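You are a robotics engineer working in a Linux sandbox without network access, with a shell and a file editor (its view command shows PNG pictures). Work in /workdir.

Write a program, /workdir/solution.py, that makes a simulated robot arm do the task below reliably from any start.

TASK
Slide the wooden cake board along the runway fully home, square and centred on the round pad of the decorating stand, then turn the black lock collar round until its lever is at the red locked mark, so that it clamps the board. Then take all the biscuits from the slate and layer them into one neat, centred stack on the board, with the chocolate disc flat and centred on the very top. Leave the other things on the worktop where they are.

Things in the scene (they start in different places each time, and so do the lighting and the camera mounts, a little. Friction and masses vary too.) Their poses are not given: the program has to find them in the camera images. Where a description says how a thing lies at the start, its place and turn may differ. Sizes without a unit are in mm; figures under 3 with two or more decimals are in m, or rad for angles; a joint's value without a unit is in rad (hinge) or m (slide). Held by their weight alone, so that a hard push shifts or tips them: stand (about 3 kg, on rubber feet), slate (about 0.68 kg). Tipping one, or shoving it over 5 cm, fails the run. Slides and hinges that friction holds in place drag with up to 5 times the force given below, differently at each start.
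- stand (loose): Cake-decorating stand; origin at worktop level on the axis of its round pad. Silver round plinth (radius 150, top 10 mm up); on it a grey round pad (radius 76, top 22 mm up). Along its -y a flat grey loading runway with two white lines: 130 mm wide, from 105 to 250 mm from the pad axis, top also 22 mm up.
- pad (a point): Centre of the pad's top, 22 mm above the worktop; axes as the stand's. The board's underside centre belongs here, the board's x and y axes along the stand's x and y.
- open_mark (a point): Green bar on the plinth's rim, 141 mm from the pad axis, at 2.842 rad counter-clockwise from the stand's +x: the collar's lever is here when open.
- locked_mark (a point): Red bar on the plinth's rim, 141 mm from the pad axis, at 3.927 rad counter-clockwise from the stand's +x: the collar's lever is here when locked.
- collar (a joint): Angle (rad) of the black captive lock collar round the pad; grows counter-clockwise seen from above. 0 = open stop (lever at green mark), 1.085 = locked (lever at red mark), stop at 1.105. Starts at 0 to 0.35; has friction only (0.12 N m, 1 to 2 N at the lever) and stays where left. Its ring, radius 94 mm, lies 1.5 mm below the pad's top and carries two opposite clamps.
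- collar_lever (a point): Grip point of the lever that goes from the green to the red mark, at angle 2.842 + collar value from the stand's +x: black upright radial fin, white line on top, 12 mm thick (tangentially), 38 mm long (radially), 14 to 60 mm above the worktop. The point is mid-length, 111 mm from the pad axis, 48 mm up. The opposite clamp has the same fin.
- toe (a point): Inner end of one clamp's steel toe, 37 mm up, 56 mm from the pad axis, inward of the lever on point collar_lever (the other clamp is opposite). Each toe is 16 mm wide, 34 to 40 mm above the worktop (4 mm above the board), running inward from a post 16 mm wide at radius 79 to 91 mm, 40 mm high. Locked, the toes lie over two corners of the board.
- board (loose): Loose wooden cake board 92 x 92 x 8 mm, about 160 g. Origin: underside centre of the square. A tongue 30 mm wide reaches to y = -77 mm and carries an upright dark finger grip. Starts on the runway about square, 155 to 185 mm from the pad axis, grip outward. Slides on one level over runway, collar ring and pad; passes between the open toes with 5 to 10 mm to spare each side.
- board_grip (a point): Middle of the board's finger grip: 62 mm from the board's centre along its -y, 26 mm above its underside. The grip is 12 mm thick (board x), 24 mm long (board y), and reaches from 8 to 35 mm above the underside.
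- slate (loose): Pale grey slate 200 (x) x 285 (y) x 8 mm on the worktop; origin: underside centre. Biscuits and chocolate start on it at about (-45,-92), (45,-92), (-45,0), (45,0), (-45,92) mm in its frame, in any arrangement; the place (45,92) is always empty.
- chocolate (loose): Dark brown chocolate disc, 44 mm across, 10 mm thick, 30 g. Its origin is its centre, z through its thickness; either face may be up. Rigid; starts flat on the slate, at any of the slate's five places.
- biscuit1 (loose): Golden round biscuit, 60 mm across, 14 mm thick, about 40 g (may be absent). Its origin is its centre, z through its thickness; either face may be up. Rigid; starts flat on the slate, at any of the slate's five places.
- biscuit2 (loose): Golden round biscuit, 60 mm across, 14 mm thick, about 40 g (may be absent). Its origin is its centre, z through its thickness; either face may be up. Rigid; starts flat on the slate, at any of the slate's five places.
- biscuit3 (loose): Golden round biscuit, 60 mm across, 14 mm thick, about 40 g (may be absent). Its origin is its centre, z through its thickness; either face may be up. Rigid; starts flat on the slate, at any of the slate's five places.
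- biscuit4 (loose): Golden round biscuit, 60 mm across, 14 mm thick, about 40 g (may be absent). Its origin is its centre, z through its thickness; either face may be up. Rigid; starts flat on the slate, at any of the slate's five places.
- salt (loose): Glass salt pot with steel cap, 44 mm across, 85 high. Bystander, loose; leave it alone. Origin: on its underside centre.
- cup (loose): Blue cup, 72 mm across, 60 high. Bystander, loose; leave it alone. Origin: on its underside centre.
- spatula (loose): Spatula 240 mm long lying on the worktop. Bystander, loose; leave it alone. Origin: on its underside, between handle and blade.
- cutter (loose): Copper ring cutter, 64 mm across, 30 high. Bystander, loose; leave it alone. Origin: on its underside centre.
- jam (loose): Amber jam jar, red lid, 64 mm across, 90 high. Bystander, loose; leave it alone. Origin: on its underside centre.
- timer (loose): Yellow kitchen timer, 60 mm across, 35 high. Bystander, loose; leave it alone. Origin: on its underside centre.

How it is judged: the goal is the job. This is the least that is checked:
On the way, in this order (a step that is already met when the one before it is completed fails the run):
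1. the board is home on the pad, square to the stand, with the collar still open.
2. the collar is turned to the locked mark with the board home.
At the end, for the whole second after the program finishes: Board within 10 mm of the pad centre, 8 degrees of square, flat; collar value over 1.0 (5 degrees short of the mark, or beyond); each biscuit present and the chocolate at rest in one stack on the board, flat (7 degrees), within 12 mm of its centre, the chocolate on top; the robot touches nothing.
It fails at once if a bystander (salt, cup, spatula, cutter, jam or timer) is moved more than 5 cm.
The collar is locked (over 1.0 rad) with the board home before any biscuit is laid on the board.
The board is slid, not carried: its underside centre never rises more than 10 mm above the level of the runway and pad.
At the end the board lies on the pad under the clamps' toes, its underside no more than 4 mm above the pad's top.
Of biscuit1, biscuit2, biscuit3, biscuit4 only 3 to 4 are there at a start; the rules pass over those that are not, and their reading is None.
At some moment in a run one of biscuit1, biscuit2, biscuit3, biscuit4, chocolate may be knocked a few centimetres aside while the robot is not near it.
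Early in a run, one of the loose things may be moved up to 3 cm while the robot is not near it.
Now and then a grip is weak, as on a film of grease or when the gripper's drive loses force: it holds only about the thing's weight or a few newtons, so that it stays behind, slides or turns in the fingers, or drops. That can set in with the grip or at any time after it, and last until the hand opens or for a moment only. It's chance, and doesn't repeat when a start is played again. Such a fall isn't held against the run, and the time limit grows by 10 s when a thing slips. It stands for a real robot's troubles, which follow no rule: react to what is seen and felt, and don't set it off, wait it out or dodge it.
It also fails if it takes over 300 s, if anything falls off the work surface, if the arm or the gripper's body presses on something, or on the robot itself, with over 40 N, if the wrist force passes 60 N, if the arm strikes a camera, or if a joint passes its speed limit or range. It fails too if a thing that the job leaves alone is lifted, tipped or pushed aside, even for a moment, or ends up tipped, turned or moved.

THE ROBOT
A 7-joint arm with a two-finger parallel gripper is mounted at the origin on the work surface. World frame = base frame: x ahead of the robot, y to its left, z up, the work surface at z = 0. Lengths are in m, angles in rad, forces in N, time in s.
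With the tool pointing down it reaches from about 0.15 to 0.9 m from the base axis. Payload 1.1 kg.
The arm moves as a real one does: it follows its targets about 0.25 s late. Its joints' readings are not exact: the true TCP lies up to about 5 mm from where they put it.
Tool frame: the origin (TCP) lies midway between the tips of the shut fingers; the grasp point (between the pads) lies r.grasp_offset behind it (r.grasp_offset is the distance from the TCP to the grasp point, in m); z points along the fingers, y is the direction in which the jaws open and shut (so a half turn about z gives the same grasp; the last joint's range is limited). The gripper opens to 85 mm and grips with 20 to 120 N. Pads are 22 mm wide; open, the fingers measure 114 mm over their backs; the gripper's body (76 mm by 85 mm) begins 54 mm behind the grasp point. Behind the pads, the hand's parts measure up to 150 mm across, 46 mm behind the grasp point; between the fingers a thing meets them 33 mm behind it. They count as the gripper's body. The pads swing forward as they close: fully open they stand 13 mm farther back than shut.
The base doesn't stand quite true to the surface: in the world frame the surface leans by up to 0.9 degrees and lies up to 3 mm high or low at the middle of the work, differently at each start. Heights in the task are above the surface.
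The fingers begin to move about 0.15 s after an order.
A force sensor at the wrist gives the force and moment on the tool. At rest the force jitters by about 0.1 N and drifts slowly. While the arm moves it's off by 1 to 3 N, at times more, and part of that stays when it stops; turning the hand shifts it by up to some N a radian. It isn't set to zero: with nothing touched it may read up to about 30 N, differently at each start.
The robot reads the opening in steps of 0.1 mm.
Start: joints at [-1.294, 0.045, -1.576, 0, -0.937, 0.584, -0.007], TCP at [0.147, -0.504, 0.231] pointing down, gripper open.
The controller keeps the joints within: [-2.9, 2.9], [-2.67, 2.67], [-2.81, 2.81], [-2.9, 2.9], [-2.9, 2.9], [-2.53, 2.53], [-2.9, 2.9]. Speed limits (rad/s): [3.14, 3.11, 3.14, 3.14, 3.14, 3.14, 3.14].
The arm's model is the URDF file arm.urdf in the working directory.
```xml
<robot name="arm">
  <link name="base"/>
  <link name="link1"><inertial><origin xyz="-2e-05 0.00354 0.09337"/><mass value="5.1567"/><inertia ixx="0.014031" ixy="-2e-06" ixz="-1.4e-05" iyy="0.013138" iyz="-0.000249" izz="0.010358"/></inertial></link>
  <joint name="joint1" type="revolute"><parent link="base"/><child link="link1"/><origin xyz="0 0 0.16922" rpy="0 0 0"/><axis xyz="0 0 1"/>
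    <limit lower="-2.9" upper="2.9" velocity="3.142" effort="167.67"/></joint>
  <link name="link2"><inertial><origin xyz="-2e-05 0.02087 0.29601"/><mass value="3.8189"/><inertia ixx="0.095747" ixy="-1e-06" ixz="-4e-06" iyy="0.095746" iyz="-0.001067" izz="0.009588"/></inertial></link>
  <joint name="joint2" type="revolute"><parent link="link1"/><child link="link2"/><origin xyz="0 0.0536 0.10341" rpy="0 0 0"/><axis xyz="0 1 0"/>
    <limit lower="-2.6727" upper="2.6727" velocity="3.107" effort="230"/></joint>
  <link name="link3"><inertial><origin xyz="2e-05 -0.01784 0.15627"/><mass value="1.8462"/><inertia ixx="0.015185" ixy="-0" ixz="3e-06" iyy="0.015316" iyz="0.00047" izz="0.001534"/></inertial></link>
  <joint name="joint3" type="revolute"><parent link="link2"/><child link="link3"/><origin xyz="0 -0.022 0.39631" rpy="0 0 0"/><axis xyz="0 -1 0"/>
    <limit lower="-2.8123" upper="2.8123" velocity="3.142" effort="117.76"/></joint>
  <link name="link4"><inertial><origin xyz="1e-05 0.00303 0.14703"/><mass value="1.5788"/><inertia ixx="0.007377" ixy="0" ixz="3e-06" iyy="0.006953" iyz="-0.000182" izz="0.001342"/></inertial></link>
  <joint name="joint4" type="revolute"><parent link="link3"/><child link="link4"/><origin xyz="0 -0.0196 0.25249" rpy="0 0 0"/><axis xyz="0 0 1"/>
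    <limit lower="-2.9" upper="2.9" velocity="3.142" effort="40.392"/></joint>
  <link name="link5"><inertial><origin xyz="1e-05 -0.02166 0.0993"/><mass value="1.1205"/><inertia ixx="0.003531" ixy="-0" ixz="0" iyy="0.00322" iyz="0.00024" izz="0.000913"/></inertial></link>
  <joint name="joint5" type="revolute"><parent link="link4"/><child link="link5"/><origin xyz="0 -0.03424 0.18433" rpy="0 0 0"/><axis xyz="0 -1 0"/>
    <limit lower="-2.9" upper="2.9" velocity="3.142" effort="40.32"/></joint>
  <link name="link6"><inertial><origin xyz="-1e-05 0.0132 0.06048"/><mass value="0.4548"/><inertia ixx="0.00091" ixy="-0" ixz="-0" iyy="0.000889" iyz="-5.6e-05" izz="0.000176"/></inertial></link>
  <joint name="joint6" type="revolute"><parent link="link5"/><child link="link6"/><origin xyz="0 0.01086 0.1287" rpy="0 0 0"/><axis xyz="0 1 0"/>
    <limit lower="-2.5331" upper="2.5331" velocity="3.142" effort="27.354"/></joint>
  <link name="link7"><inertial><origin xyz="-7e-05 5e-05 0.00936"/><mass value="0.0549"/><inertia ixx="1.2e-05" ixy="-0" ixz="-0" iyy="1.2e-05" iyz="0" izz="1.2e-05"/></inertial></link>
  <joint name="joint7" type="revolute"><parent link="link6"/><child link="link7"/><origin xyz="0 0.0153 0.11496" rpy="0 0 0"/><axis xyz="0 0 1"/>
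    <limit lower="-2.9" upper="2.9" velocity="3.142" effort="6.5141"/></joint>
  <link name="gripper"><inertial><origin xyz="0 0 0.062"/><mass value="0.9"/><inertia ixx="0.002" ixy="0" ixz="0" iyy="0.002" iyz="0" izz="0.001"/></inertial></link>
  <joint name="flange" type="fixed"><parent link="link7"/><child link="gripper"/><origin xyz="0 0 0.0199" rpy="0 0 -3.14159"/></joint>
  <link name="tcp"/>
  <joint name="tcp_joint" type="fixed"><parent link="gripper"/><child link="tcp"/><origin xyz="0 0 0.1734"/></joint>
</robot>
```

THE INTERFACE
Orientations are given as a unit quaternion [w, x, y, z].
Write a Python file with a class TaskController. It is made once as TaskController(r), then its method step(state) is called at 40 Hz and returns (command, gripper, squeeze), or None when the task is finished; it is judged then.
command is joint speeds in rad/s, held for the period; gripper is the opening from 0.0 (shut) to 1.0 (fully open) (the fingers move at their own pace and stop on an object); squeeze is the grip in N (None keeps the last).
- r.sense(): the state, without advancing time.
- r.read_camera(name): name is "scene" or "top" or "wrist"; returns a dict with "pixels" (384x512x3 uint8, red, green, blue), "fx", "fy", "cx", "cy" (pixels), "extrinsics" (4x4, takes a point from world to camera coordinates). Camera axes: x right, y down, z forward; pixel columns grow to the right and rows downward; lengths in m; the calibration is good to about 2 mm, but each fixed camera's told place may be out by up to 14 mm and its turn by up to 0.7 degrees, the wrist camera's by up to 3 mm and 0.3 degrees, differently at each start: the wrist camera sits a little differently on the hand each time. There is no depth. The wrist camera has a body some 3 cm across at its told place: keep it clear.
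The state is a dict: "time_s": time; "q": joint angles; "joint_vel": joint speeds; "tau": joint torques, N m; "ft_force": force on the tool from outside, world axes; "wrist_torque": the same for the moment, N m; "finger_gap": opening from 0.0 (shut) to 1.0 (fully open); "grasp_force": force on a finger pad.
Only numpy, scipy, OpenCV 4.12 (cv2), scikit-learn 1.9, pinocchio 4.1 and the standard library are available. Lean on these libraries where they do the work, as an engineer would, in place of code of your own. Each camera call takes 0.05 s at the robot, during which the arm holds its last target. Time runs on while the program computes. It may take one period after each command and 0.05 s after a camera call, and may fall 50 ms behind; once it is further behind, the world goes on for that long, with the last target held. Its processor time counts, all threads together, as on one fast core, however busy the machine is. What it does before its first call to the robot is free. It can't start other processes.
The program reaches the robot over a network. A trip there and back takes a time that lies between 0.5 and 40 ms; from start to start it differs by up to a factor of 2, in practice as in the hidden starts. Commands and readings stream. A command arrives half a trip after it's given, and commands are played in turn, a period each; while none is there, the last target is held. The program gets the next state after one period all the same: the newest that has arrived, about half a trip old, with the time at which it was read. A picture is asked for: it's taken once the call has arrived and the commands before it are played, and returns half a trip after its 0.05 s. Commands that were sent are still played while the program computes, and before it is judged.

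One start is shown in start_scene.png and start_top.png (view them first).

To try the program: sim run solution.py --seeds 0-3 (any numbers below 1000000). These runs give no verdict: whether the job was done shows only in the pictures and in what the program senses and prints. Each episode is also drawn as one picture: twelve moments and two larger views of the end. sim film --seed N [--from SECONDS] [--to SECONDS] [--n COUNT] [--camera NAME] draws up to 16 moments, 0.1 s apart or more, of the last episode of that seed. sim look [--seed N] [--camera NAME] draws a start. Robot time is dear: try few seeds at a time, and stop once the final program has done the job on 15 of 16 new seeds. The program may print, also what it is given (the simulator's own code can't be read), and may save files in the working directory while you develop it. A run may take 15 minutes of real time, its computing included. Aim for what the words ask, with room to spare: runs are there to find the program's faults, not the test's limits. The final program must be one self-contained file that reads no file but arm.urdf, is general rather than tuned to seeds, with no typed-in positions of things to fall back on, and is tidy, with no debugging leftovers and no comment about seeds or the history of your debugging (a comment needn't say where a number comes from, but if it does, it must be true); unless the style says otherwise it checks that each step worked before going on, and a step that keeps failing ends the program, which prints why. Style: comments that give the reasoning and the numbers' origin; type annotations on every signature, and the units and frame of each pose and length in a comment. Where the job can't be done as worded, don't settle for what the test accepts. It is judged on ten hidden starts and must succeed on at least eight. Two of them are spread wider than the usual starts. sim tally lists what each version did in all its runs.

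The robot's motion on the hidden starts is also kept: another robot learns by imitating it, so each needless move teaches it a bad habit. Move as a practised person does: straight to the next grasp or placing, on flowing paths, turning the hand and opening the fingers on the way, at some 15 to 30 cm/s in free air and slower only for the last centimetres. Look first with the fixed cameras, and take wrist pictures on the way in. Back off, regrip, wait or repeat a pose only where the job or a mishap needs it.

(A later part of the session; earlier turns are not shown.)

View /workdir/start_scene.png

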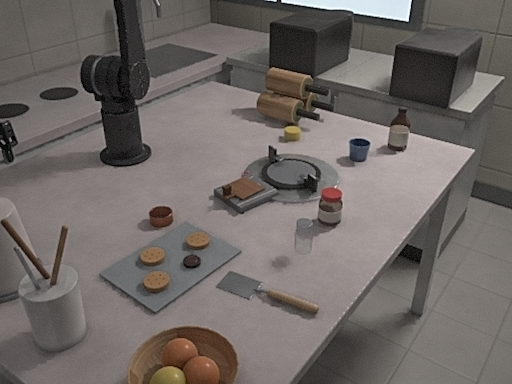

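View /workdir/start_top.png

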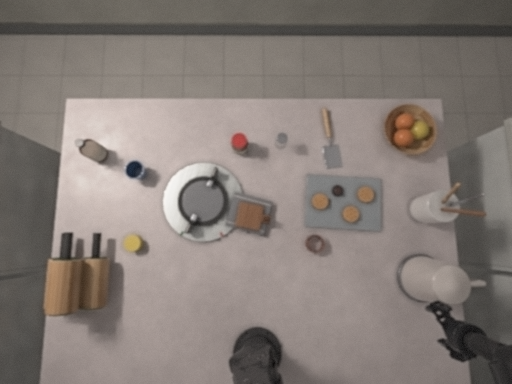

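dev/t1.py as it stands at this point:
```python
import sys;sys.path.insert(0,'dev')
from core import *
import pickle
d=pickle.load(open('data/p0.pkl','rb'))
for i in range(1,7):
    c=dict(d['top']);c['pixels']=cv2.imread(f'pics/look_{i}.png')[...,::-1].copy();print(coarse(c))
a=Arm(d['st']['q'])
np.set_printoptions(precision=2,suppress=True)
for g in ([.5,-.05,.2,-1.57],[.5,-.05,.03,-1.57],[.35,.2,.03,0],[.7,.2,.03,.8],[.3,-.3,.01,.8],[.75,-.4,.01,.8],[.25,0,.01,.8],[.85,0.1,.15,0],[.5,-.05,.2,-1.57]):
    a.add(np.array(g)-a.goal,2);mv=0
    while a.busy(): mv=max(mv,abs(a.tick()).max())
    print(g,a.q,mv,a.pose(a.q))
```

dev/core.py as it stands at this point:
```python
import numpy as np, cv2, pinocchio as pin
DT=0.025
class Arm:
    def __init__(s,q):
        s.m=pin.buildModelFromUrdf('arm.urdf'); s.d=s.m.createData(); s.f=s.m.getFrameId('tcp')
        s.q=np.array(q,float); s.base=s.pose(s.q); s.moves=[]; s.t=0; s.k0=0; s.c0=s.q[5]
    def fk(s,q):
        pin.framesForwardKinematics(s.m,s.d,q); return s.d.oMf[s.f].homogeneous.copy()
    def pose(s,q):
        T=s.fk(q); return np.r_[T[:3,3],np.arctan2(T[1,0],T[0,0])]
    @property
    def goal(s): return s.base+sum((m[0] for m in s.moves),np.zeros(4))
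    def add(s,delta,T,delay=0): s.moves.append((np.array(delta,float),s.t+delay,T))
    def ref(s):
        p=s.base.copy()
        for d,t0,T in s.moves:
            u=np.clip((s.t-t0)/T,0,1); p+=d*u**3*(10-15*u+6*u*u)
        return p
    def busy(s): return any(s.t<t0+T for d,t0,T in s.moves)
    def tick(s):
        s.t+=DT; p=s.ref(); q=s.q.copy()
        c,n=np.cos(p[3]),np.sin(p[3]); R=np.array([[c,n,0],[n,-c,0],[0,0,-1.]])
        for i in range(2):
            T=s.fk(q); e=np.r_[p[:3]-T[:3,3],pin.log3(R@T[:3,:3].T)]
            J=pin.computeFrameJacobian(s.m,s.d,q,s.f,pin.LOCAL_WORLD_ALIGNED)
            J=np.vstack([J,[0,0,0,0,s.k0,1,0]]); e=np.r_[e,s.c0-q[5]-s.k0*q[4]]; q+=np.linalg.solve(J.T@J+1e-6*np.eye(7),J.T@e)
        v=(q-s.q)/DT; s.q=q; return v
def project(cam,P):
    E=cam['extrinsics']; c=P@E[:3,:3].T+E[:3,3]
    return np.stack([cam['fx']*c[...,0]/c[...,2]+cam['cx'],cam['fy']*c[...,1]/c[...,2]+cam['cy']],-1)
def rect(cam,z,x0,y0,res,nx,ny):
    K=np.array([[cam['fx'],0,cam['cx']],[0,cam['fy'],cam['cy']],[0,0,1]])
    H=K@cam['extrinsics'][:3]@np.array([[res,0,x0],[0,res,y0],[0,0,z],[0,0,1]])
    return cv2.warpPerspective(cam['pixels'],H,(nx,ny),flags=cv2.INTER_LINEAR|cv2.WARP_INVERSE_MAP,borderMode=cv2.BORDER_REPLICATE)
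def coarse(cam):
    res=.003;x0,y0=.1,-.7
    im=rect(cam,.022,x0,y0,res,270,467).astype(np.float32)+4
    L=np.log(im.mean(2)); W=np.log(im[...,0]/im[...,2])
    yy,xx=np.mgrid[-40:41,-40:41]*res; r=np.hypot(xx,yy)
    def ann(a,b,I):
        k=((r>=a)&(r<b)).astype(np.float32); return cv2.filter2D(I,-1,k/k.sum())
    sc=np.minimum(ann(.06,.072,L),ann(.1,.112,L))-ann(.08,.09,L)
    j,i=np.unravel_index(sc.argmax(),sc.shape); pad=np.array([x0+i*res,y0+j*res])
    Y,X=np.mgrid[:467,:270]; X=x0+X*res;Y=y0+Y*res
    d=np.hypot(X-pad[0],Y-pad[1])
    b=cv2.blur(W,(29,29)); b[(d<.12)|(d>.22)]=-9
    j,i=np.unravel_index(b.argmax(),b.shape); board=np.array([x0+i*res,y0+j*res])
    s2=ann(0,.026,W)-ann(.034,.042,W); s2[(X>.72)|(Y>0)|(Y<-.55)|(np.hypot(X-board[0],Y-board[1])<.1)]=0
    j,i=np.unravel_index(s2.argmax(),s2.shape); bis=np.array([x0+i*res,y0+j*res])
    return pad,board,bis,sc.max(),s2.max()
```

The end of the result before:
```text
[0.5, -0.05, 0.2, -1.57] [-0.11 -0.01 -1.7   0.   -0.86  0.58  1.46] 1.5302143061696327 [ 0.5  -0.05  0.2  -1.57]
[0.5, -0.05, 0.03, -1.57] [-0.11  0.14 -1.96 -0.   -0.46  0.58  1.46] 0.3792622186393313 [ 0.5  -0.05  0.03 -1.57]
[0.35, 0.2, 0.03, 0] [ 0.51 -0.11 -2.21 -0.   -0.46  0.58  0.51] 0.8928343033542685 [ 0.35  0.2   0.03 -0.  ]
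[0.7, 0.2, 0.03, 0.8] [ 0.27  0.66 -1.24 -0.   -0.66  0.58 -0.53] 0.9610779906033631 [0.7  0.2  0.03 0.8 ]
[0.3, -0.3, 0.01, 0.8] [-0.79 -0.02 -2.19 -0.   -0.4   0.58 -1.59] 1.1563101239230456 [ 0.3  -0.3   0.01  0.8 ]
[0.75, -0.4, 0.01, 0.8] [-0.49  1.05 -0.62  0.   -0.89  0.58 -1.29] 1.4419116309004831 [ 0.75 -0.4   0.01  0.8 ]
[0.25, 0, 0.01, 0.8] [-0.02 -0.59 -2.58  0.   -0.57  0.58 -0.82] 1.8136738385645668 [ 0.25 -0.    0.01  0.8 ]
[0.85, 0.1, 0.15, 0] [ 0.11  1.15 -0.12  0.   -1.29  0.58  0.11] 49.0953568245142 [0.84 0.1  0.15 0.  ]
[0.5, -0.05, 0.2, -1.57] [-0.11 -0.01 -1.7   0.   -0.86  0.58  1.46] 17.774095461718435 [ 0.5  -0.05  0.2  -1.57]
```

```bash
cd /workdir; python3 - <<'E'
s=open('dev/core.py').read()
s=s.replace("[0,0,0,0,s.k0,1,0]]); e=np.r_[e,s.c0-q[5]-s.k0*q[4]]","[0,0,-s.k0,0,1,0,0]]); e=np.r_[e,s.k0*q[2]-q[4]]")
s=s.replace("s.k0=0; s.c0=s.q[5]","s.k0=s.q[4]/s.q[2]")
open('dev/core.py','w').write(s)
E
python3 dev/t1.py | tail -9; cat dev/core.py dev/probe1_body.py > dev/probe1.py; sim run dev/probe1.py --seeds 1-2; ls data
```

```text
[0.5, -0.05, 0.2, -1.57] [-0.11  0.02 -1.66  0.   -0.98  0.48  1.46] 1.5302143047515315 [ 0.5  -0.05  0.2  -1.57]
[0.5, -0.05, 0.03, -1.57] [-0.11  0.25 -1.77  0.   -1.05  0.07  1.46] 0.38518894800456005 [ 0.5  -0.05  0.03 -1.57]
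[0.35, 0.2, 0.03, 0] [ 0.51  0.07 -1.98 -0.   -1.18 -0.09  0.51] 0.8928343033381125 [0.35 0.2  0.03 0.  ]
[0.7, 0.2, 0.03, 0.8] [ 0.27  0.67 -1.21 -0.   -0.72  0.54 -0.53] 0.96107799345524 [0.7  0.2  0.03 0.8 ]
[0.3, -0.3, 0.01, 0.8] [-0.79  0.15 -1.94 -0.   -1.15 -0.11 -1.59] 1.1563101115505336 [ 0.3  -0.3   0.01  0.8 ]
[0.75, -0.4, 0.01, 0.8] [-0.49  0.97 -0.82 -0.   -0.49  0.86 -1.29] 1.0304441606097736 [ 0.75 -0.4   0.01  0.8 ]
[0.25, 0, 0.01, 0.8] [-0.02 -0.22 -2.32  0.   -1.38 -0.33 -0.82] 1.3587347191143362 [ 0.25 -0.    0.01  0.8 ]
[0.85, 0.1, 0.15, 0] [ 0.11  0.87 -0.72 -0.   -0.43  1.11  0.11] 1.4039842234613875 [0.85 0.1  0.15 0.  ]
[0.5, -0.05, 0.2, -1.57] [-0.11  0.02 -1.66 -0.   -0.98  0.48  1.46] 1.2821265679758609 [ 0.5  -0.05  0.2  -1.57]
seed 1: ran (21.86 s, 0.05 s of it while the program computed)
  peaks (forces smoothed over 0.04 s; joint_speed as a share of its limit): {'wrist_N': 21.61, 'joint_speed': 0.38}
seed 2: ran (21.64 s)
  peaks (forces smoothed over 0.04 s; joint_speed as a share of its limit): {'wrist_N': 23.62, 'joint_speed': 0.4}
seed 1 drawn, picture: /workdir/pics/film_3_1.png
seed 2 drawn, picture: /workdir/pics/film_3_2.png
2 run
p0.pkl
p1_187628.pkl
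p1_187643.pkl
```

```bash
cd /workdir; cat > dev/v1.py <<'E'
import sys;sys.path.insert(0,'dev')
from core import *
import pickle,glob
np.set_printoptions(precision=2,suppress=True,linewidth=150)
for n,f in enumerate(sorted(glob.glob('data/p1_*'))):
    log,pics=pickle.load(open(f,'rb'))
    ims=[]
    a=Arm(log[0][0]['q'])
    for tag,nm,c,s0,s1,k in pics:
        if nm=='wrist':
            im=c['pixels'][...,::-1].copy();cv2.putText(im,tag,(5,20),0,.7,(0,255,0),2);ims.append(im)
            M=np.linalg.inv(a.fk(s1['q']))@np.linalg.inv(c['extrinsics'])
            print(tag,s0['time_s'],s1['time_s'],M[:3,3]*1e3)
    while len(ims)%4: ims.append(ims[0]*0)
    cv2.imwrite(f'm{n}.png',np.vstack([np.hstack(ims[i:i+4]) for i in range(0,len(ims),4)]))
    if n==0:
      for k in list(range(0,400,8))+list(range(400,640,3)):
        st,q,ref,g=log[k]; print(k,round(st['time_s'],3),ref[:3]*1e3,(a.pose(st['q'])-ref)[:3]*1e3,st['ft_force']-log[0][0]['ft_force'],round(st['finger_gap'],2),g)
E
python3 dev/v1.py
```

View /workdir/m0.png

View /workdir/m1.png

```text
start 0.0 0.05 [  72.91    4.37 -142.51]
grip16_mv 0.8833 0.9333 [  77.19    9.25 -143.15]
grip16_mv 1.6833 1.7333 [  86.32   18.21 -144.37]
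grip16_mv 2.4833 2.5417 [  86.64   16.58 -144.22]
grip16_mv 3.2917 3.3417 [  76.7     7.83 -143.07]
grip16 4.0917 4.1417 [  72.98    4.39 -142.5 ]
grip9 5.4417 5.5 [  72.92    4.3  -142.68]
lev15_mv 5.975 6.025 [  77.47    4.9  -141.42]
lev15_mv 6.525 6.575 [  85.86   15.31 -139.16]
lev15_mv 7.075 7.125 [  76.16   12.62 -140.95]
lev15 7.75 7.8083 [  72.91    4.48 -142.39]
lev9 9.1083 9.1583 [  72.95    4.33 -142.65]
pad13 10.8583 10.9083 [  72.83    4.2  -142.41]
pad45 12.4083 12.4667 [  72.95    4.36 -142.68]
bis14_mv 16.3417 16.3917 [  79.66    1.8  -142.19]
bis14_mv 17.0167 17.0667 [  92.57   -4.19 -142.07]
bis14_mv 17.6917 17.7417 [  90.11   -2.74 -142.27]
bis14_mv 18.3667 18.425 [  75.49    2.72 -142.38]
bis14 18.975 19.025 [  73.      4.3  -142.51]
bis6 20.4583 20.5083 [  72.92    4.4  -142.67]
0 0.0 [ 146.89 -503.58  230.58] [-0. -0.  0.] [0. 0. 0.] 1.0 1.0
8 0.358 [ 148.15 -501.65  230.36] [-1.28 -1.94  0.23] [ 0.09 -0.06 -0.1 ] 1.0 1.0
16 0.558 [ 154.61 -491.83  229.24] [ -6.93 -11.98   2.78] [ 0.09 -0.11  0.48] 1.0 1.0
24 0.758 [ 169.   -469.97  226.74] [-15.92 -25.11   3.87] [-0.19  0.1  -0.7 ] 1.0 1.0
32 1.008 [ 192.4  -434.42  222.68] [-22.68 -35.57   4.88] [-0.24 -0.1   0.34] 1.0 1.0
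40 1.208 [ 224.54 -385.57  217.1 ] [-36.55 -57.51   7.38] [-0.18 -0.21 -0.78] 1.0 1.0
48 1.408 [ 264.06 -325.5   210.24] [-47.   -74.67   9.45] [ 0.52  0.01 -0.13] 1.0 1.0
56 1.608 [ 308.83 -257.48  202.47] [-54.03 -87.04  11.  ] [-1.08  1.87 -1.12] 1.0 1.0
64 1.858 [ 356.14 -185.57  194.26] [-50.05 -81.43  10.33] [-0.15  0.71  2.3 ] 1.0 1.0
72 2.058 [ 403.09 -114.22  186.11] [-57.   -92.99  12.86] [-1.21  0.18  0.31] 1.0 1.0
80 2.258 [446.78 -47.83 178.52] [-60.   -89.51  10.63] [ 1.27  0.99 -0.22] 1.0 1.0
88 2.458 [484.64   9.7  171.95] [-53.61 -80.86   9.94] [ 0.07  0.08 -0.05] 1.0 1.0
96 2.717 [514.68  55.36 166.74] [-38.94 -57.03   7.15] [ 0.12 -0.9   0.55] 1.0 1.0
104 2.917 [535.8   87.46 163.07] [-32.66 -46.91   6.39] [-0.48 -0.3  -0.06] 1.0 1.0
112 3.117 [548.04 106.06 160.95] [-22.28 -30.31   4.4 ] [ 0.62 -0.14  0.15] 1.0 1.0
120 3.367 [552.88 113.41 160.11] [ -7.75 -10.97   2.21] [-0.26  0.12 -0.42] 1.0 1.0
128 3.567 [553.49 114.34 160.  ] [-2.18 -3.6   1.09] [-0.2   0.08 -0.53] 1.0 1.0
136 3.767 [553.49 114.34 160.  ] [-0.18 -0.9   0.87] [ 0.01  0.21 -0.28] 1.0 1.0
144 3.967 [553.49 114.34 160.  ] [ 0.32 -0.22  0.82] [-0.03  0.09 -0.18] 1.0 1.0
152 4.217 [553.49 114.34 158.88] [0.46 0.04 1.88] [-0.1  -0.01 -0.04] 1.0 1.0
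160 4.417 [553.49 114.34 140.74] [ 0.31  0.06 19.19] [-0.26 -0.12  0.29] 1.0 1.0
168 4.617 [553.49 114.34 109.26] [ 4.37  0.92 39.38] [0.49 0.12 0.88] 1.0 1.0
176 4.817 [553.49 114.34  91.12] [ 1.51  0.33 28.24] [-0.18  0.04 -0.31] 1.0 1.0
184 5.017 [553.49 114.34  90.  ] [0.41 0.11 8.06] [-0.22 -0.35  0.03] 1.0 1.0
192 5.217 [553.49 114.34  90.  ] [0.77 0.21 2.47] [0.01 0.22 0.01] 1.0 1.0
200 5.417 [553.49 114.34  90.  ] [0.86 0.2  1.43] [ 0.02  0.05 -0.01] 1.0 1.0
208 5.675 [551.33 117.89  90.96] [ 2.8  -3.37 -0.1 ] [ 0.03 -0.    0.08] 1.0 1.0
216 5.875 [539.53 137.22  96.21] [ 12.18 -19.86  -6.44] [ 0.19 -0.33  0.  ] 1.0 1.0
224 6.125 [516.37 175.17 106.51] [ 22.7  -37.64 -12.47] [ 0.25  0.41 -0.07] 1.0 1.0
232 6.325 [486.05 224.86 120.  ] [ 36.95 -58.52 -18.22] [-0.42 -0.7  -1.13] 1.0 1.0
240 6.525 [455.73 274.55 133.49] [ 41.37 -63.35 -19.46] [ 0.56 -0.31  0.06] 1.0 1.0
248 6.775 [432.57 312.5  143.79] [ 31.13 -47.3  -15.19] [-0.54  0.74 -0.61] 1.0 1.0
256 6.975 [420.78 331.83 149.04] [ 16.51 -33.26 -13.69] [-1.15  1.17  0.22] 1.0 1.0
264 7.225 [418.61 335.38 150.  ] [ 1.75 -9.76 -7.28] [-0.25  0.38 -0.68] 1.0 1.0
272 7.425 [418.61 335.38 150.  ] [-0.32 -2.68 -2.92] [0.01 0.56 0.08] 1.0 1.0
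280 7.625 [418.61 335.38 150.  ] [ 0.24 -0.65 -0.33] [-0.01  0.57 -0.08] 1.0 1.0
288 7.883 [418.61 335.38 149.04] [0.35 0.08 1.43] [ 0.2  0.5 -0. ] 1.0 1.0
296 8.083 [418.61 335.38 133.49] [ 0.34  0.21 17.04] [0.23 0.42 0.09] 1.0 1.0
304 8.283 [418.61 335.38 106.51] [ 4.17  3.32 36.81] [-0.17  1.08  1.1 ] 1.0 1.0
312 8.483 [418.61 335.38  90.96] [ 1.38  1.11 25.18] [ 0.41  0.92 -0.81] 1.0 1.0
320 8.683 [418.61 335.38  90.  ] [0.29 0.26 7.08] [ 0.19  0.55 -0.7 ] 1.0 1.0
328 8.883 [418.61 335.38  90.  ] [0.59 0.53 2.23] [0.04 0.41 0.05] 1.0 1.0
336 9.083 [418.61 335.38  90.  ] [0.65 0.56 1.3 ] [0.14 0.47 0.01] 1.0 1.0
344 9.333 [422.53 335.79  91.42] [-3.41  0.04 -0.61] [0.13 0.52 0.16] 1.0 1.0
352 9.533 [441.78 337.82  98.4 ] [-22.94  -2.74  -8.87] [-0.89  0.47 -0.39] 1.0 1.0
360 9.733 [473.8  341.19 110.  ] [-40.5   -4.17 -15.2 ] [0.24 0.35 0.06] 1.0 1.0
368 9.933 [505.83 344.56 121.6 ] [-44.91  -4.18 -16.9 ] [ 0.27  0.72 -0.46] 1.0 1.0
376 10.133 [525.08 346.59 128.58] [-32.99  -2.67 -12.86] [0.86 0.51 0.33] 1.0 1.0
384 10.333 [529. 347. 130.] [-14.33  -0.76  -6.36] [0.89 0.16 0.04] 1.0 1.0
392 10.533 [529. 347. 130.] [-5.28  0.01 -2.93] [-0.03  0.52 -0.29] 1.0 1.0
400 10.733 [529. 347. 130.] [-1.4   0.32 -0.32] [-0.13  0.62 -0.05] 1.0 1.0
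403 10.808 [529. 347. 130.] [-0.74  0.25  0.12] [-0.23  0.81 -0.04] 1.0 1.0
406 10.933 [529.  347.  129.9] [-0.09  0.22  0.56] [-0.04  0.72  0.07] 1.0 0.0
409 11.008 [529.   347.   128.64] [0.12 0.21 1.95] [-0.12  0.69 -0.08] 1.0 0.0
412 11.083 [529.   347.   125.08] [0.25 0.19 5.51] [-0.14  0.8   0.02] 0.97 0.0
415 11.158 [529.   347.   118.81] [ 0.21  0.14 11.47] [ 0.02  0.7  -0.12] 0.86 0.0
418 11.233 [529.   347.   110.01] [ 0.13  0.09 19.24] [-0.53  0.56  0.33] 0.73 0.0
421 11.308 [529.   347.    99.28] [ 1.77  1.12 27.73] [-0.35  1.25  0.53] 0.6 0.0
424 11.383 [529.  347.   87.5] [ 3.72  2.37 35.27] [0.27 0.87 0.98] 0.47 0.0
427 11.458 [529.   347.    75.72] [ 3.51  2.22 39.16] [0.3  0.54 0.23] 0.33 0.0
430 11.533 [529.   347.    64.99] [ 2.44  1.52 39.46] [-0.16 -0.08  0.19] 0.19 0.0
433 11.608 [529.   347.    56.19] [ 1.65  0.98 36.92] [-0.79  0.63 -0.19] 0.05 0.0
436 11.683 [529.   347.    49.92] [ 1.07  0.64 31.87] [-0.71  0.08 -0.35] 0.0 0.0
439 11.758 [529.   347.    46.36] [ 0.7   0.38 25.  ] [0.38 0.33 0.15] 0.0 0.0
442 11.833 [529.  347.   45.1] [ 0.51  0.25 17.46] [-0.06  0.65  0.49] 0.0 0.0
445 11.908 [529. 347.  45.] [ 0.32  0.15 10.81] [-0.36  0.95  0.28] 0.0 0.0
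448 11.983 [529. 347.  45.] [0.32 0.15 6.36] [ 0.18  0.12 -0.29] 0.0 0.0
451 12.058 [529. 347.  45.] [0.45 0.22 3.89] [ 0.05  0.76 -0.1 ] 0.0 0.0
454 12.133 [529. 347.  45.] [0.65 0.38 2.7 ] [-0.06  0.73 -0.13] 0.0 0.0
457 12.208 [529. 347.  45.] [0.77 0.44 2.1 ] [-0.05  0.82  0.17] 0.0 0.0
460 12.283 [529. 347.  45.] [0.8  0.45 1.71] [-0.03  0.72  0.02] 0.0 0.0
463 12.358 [529. 347.  45.] [0.78 0.45 1.45] [-0.02  0.75  0.07] 0.0 0.0
466 12.492 [529.  347.   44.4] [0.7  0.38 1.71] [-0.16  0.72  0.27] 0.0 0.0
469 12.567 [529.  347.   43.5] [0.63 0.36 2.44] [-0.06  0.71  0.27] 0.0 0.0
472 12.642 [529.  347.   42.6] [0.67 0.36 3.1 ] [-0.13  0.75  0.3 ] 0.0 0.0
475 12.717 [529.  347.   41.7] [0.67 0.35 3.5 ] [-0.27  0.59  0.48] 0.0 0.0
478 12.792 [529.  347.   40.8] [0.62 0.32 3.66] [-0.26  0.67  0.27] 0.0 0.0
481 12.867 [529.  347.   39.9] [0.58 0.31 3.73] [0.06 0.7  0.02] 0.0 0.0
484 12.942 [529. 347.  39.] [0.58 0.27 3.76] [0.16 0.85 0.21] 0.0 0.0
487 13.017 [529.  347.   38.1] [0.55 0.29 3.8 ] [-0.14  0.46  0.12] 0.0 0.0
490 13.092 [529.  347.   37.2] [0.54 0.3  3.8 ] [-0.03  1.06  0.03] 0.0 0.0
493 13.167 [529.  347.   36.3] [0.56 0.3  3.81] [-0.12  0.93  0.34] 0.0 0.0
496 13.242 [529.  347.   35.4] [0.55 0.29 3.82] [0.11 0.78 0.15] 0.0 0.0
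499 13.317 [529.  347.   34.5] [0.57 0.29 3.83] [0.12 0.99 0.09] 0.0 0.0
502 13.392 [529.  347.   33.6] [0.54 0.3  3.83] [-0.11  0.88 -0.06] 0.0 0.0
505 13.467 [529.  347.   32.7] [0.56 0.29 3.85] [-0.08  0.55  0.24] 0.0 0.0
508 13.542 [529.  347.   31.8] [0.57 0.28 3.84] [-0.11  0.75  0.14] 0.0 0.0
511 13.617 [529.  347.   30.9] [0.55 0.29 3.84] [-0.13  0.62  0.02] 0.0 0.0
514 13.692 [529. 347.  30.] [0.56 0.32 3.86] [ 0.07  0.63 -0.1 ] 0.0 0.0
517 13.767 [529.  347.   29.1] [0.58 0.31 3.85] [ 0.13  0.75 -0.02] 0.0 0.0
520 13.842 [529.  347.   28.2] [0.58 0.3  3.86] [ 0.07  0.73 -0.27] 0.0 0.0
523 13.917 [529.  347.   27.3] [0.55 0.29 3.83] [-0.17  0.78  0.09] 0.0 0.0
526 13.992 [529.  347.   26.4] [0.57 0.31 3.85] [0.1  0.74 0.02] 0.0 0.0
529 14.067 [529.  347.   25.5] [0.55 0.28 3.82] [-0.11  0.58  0.2 ] 0.0 0.0
532 14.142 [529.  347.   24.6] [0.57 0.3  3.86] [-0.09  0.77  0.12] 0.0 0.0
535 14.217 [529.  347.   23.7] [0.56 0.28 3.82] [-0.06  0.62  0.12] 0.0 0.0
538 14.292 [529.  347.   22.8] [0.56 0.3  3.85] [-0.09  0.91  0.24] 0.0 0.0
541 14.367 [529.  347.   21.9] [0.54 0.31 3.84] [-0.22  0.68  0.12] 0.0 0.0
544 14.442 [529. 347.  21.] [0.58 0.29 3.85] [-0.24  0.85 -0.23] 0.0 0.0
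547 14.517 [529.  347.   20.1] [0.56 0.3  3.84] [-0.27  0.9  -0.01] 0.0 0.0
550 14.592 [529.  347.   19.2] [0.58 0.29 3.84] [-0.07  0.82 -0.1 ] 0.0 0.0
553 14.667 [529.  347.   19.2] [0.58 0.3  3.6 ] [-1.34  0.18 12.59] 0.0 0.0
556 14.742 [529.  347.   19.2] [0.58 0.3  3.59] [-2.1  -0.31 14.73] 0.0 0.0
559 14.817 [529.  347.   19.2] [0.59 0.3  3.53] [-2.57 -0.65 18.7 ] 0.0 0.0
562 14.892 [529.  347.   19.2] [0.6  0.33 3.56] [-2.76 -0.75 19.77] 0.0 0.0
565 14.967 [529.  347.   19.2] [0.61 0.33 3.55] [-2.98 -0.83 20.57] 0.0 0.0
568 15.042 [529.  347.   19.2] [0.6  0.31 3.54] [-3.  -0.9 21. ] 0.0 0.0
571 15.117 [529.  347.   19.2] [0.57 0.32 3.53] [-3.19 -0.89 21.2 ] 0.0 0.0
574 15.192 [529.  347.   19.2] [0.61 0.32 3.54] [-3.17 -0.98 21.25] 0.0 0.0
577 15.267 [529.   347.    19.44] [0.58 0.31 3.29] [-3.21 -0.93 21.38] 0.0 0.0
580 15.342 [529.   347.    22.47] [0.6  0.31 0.26] [-3.08 -0.96 21.29] 0.0 0.0
583 15.417 [529.   347.    30.59] [ 0.58  0.33 -7.86] [-3.11 -1.   21.36] 0.0 0.0
586 15.492 [529.   347.    44.01] [  0.6    0.32 -21.25] [-3.12 -0.98 21.35] 0.0 0.0
589 15.567 [529.   347.    61.44] [  0.28   0.13 -38.37] [-0.04  0.85 -0.91] 0.0 0.0
592 15.642 [529.   347.    80.63] [ -2.19  -1.49 -53.73] [-0.39  0.62 -1.34] 0.0 0.0
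595 15.717 [529.   347.    98.93] [ -4.24  -2.85 -62.54] [-0.65  0.78 -1.63] 0.0 0.0
598 15.792 [528.96 346.85 113.89] [ -3.85  -2.42 -62.69] [-0.06  1.16 -1.02] 0.0 1.0
601 15.867 [528.66 345.82 123.86] [ -2.66  -0.82 -55.71] [-0.47  0.22  0.08] 0.0 1.0
604 15.942 [527.9  343.2  128.48] [ -1.25   2.21 -43.67] [0.93 0.37 0.33] 0.07 1.0
607 16.017 [526.51 338.41 129.35] [  0.45   7.01 -30.06] [-0.05  0.72  0.54] 0.2 1.0
610 16.092 [524.37 331.03 129.49] [  2.57  13.45 -19.03] [-0.73  0.34  0.13] 0.33 1.0
613 16.167 [521.39 320.78 129.67] [  5.72  21.7  -11.13] [-0.76  1.56  0.32] 0.46 1.0
616 16.242 [517.54 307.47 129.91] [11.5  32.57 -4.61] [0.72 2.45 0.42] 0.59 1.0
619 16.317 [512.77 291.05 130.21] [14.24 42.08 -1.45] [0.52 1.6  0.69] 0.72 1.0
622 16.442 [507.12 271.57 130.56] [13.68 43.59 -0.78] [-0.23  0.84  0.11] 0.92 1.0
625 16.517 [500.62 249.15 130.96] [16.66 54.61 -0.71] [-0.72  0.81 -0.12] 1.0 1.0
628 16.592 [493.34 224.02 131.41] [20.57 67.19 -0.71] [-0.29  1.81 -0.13] 1.0 1.0
631 16.667 [485.34 196.46 131.91] [23.99 78.5  -0.84] [0.19 0.64 0.14] 1.0 1.0
634 16.742 [476.75 166.81 132.44] [27.11 88.22 -0.88] [0.03 2.43 0.28] 1.0 1.0
637 16.817 [467.66 135.48 133.01] [29.9  96.4  -0.81] [ 0.14  2.08 -0.95] 1.0 1.0
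start 0.0 0.05 [  72.92    4.36 -142.51]
grip16_mv 0.8833 0.9417 [  77.      8.18 -143.12]
grip16_mv 1.6917 1.7417 [  86.25   13.72 -144.35]
grip16_mv 2.4917 2.55 [  89.62   11.18 -144.7 ]
grip16_mv 3.3 3.35 [  77.04    5.93 -142.87]
grip16 4.1 4.1583 [  72.97    4.37 -142.52]
grip9 5.4583 5.5083 [  72.92    4.3  -142.67]
lev15_mv 5.9833 6.0333 [  77.65    4.89 -141.59]
lev15_mv 6.5333 6.5917 [  85.94   15.85 -139.11]
lev15_mv 7.0917 7.1417 [  76.24   12.77 -141.05]
lev15 7.7667 7.825 [  72.93    4.49 -142.45]
lev9 9.125 9.175 [  72.96    4.32 -142.65]
pad13 10.875 10.9333 [  72.79    4.21 -142.39]
pad45 12.4333 12.4833 [  72.95    4.34 -142.66]
bis14_mv 16.1583 16.2167 [  77.68   -0.17 -141.66]
bis14_mv 16.8417 16.8917 [  83.57   -7.69 -142.18]
bis14_mv 17.5167 17.575 [  83.96   -7.68 -142.39]
bis14_mv 18.2 18.25 [  74.26    2.52 -142.56]
bis14 18.8 18.85 [  72.96    4.3  -142.53]
bis6 20.2833 20.3417 [  72.97    4.39 -142.68]
```

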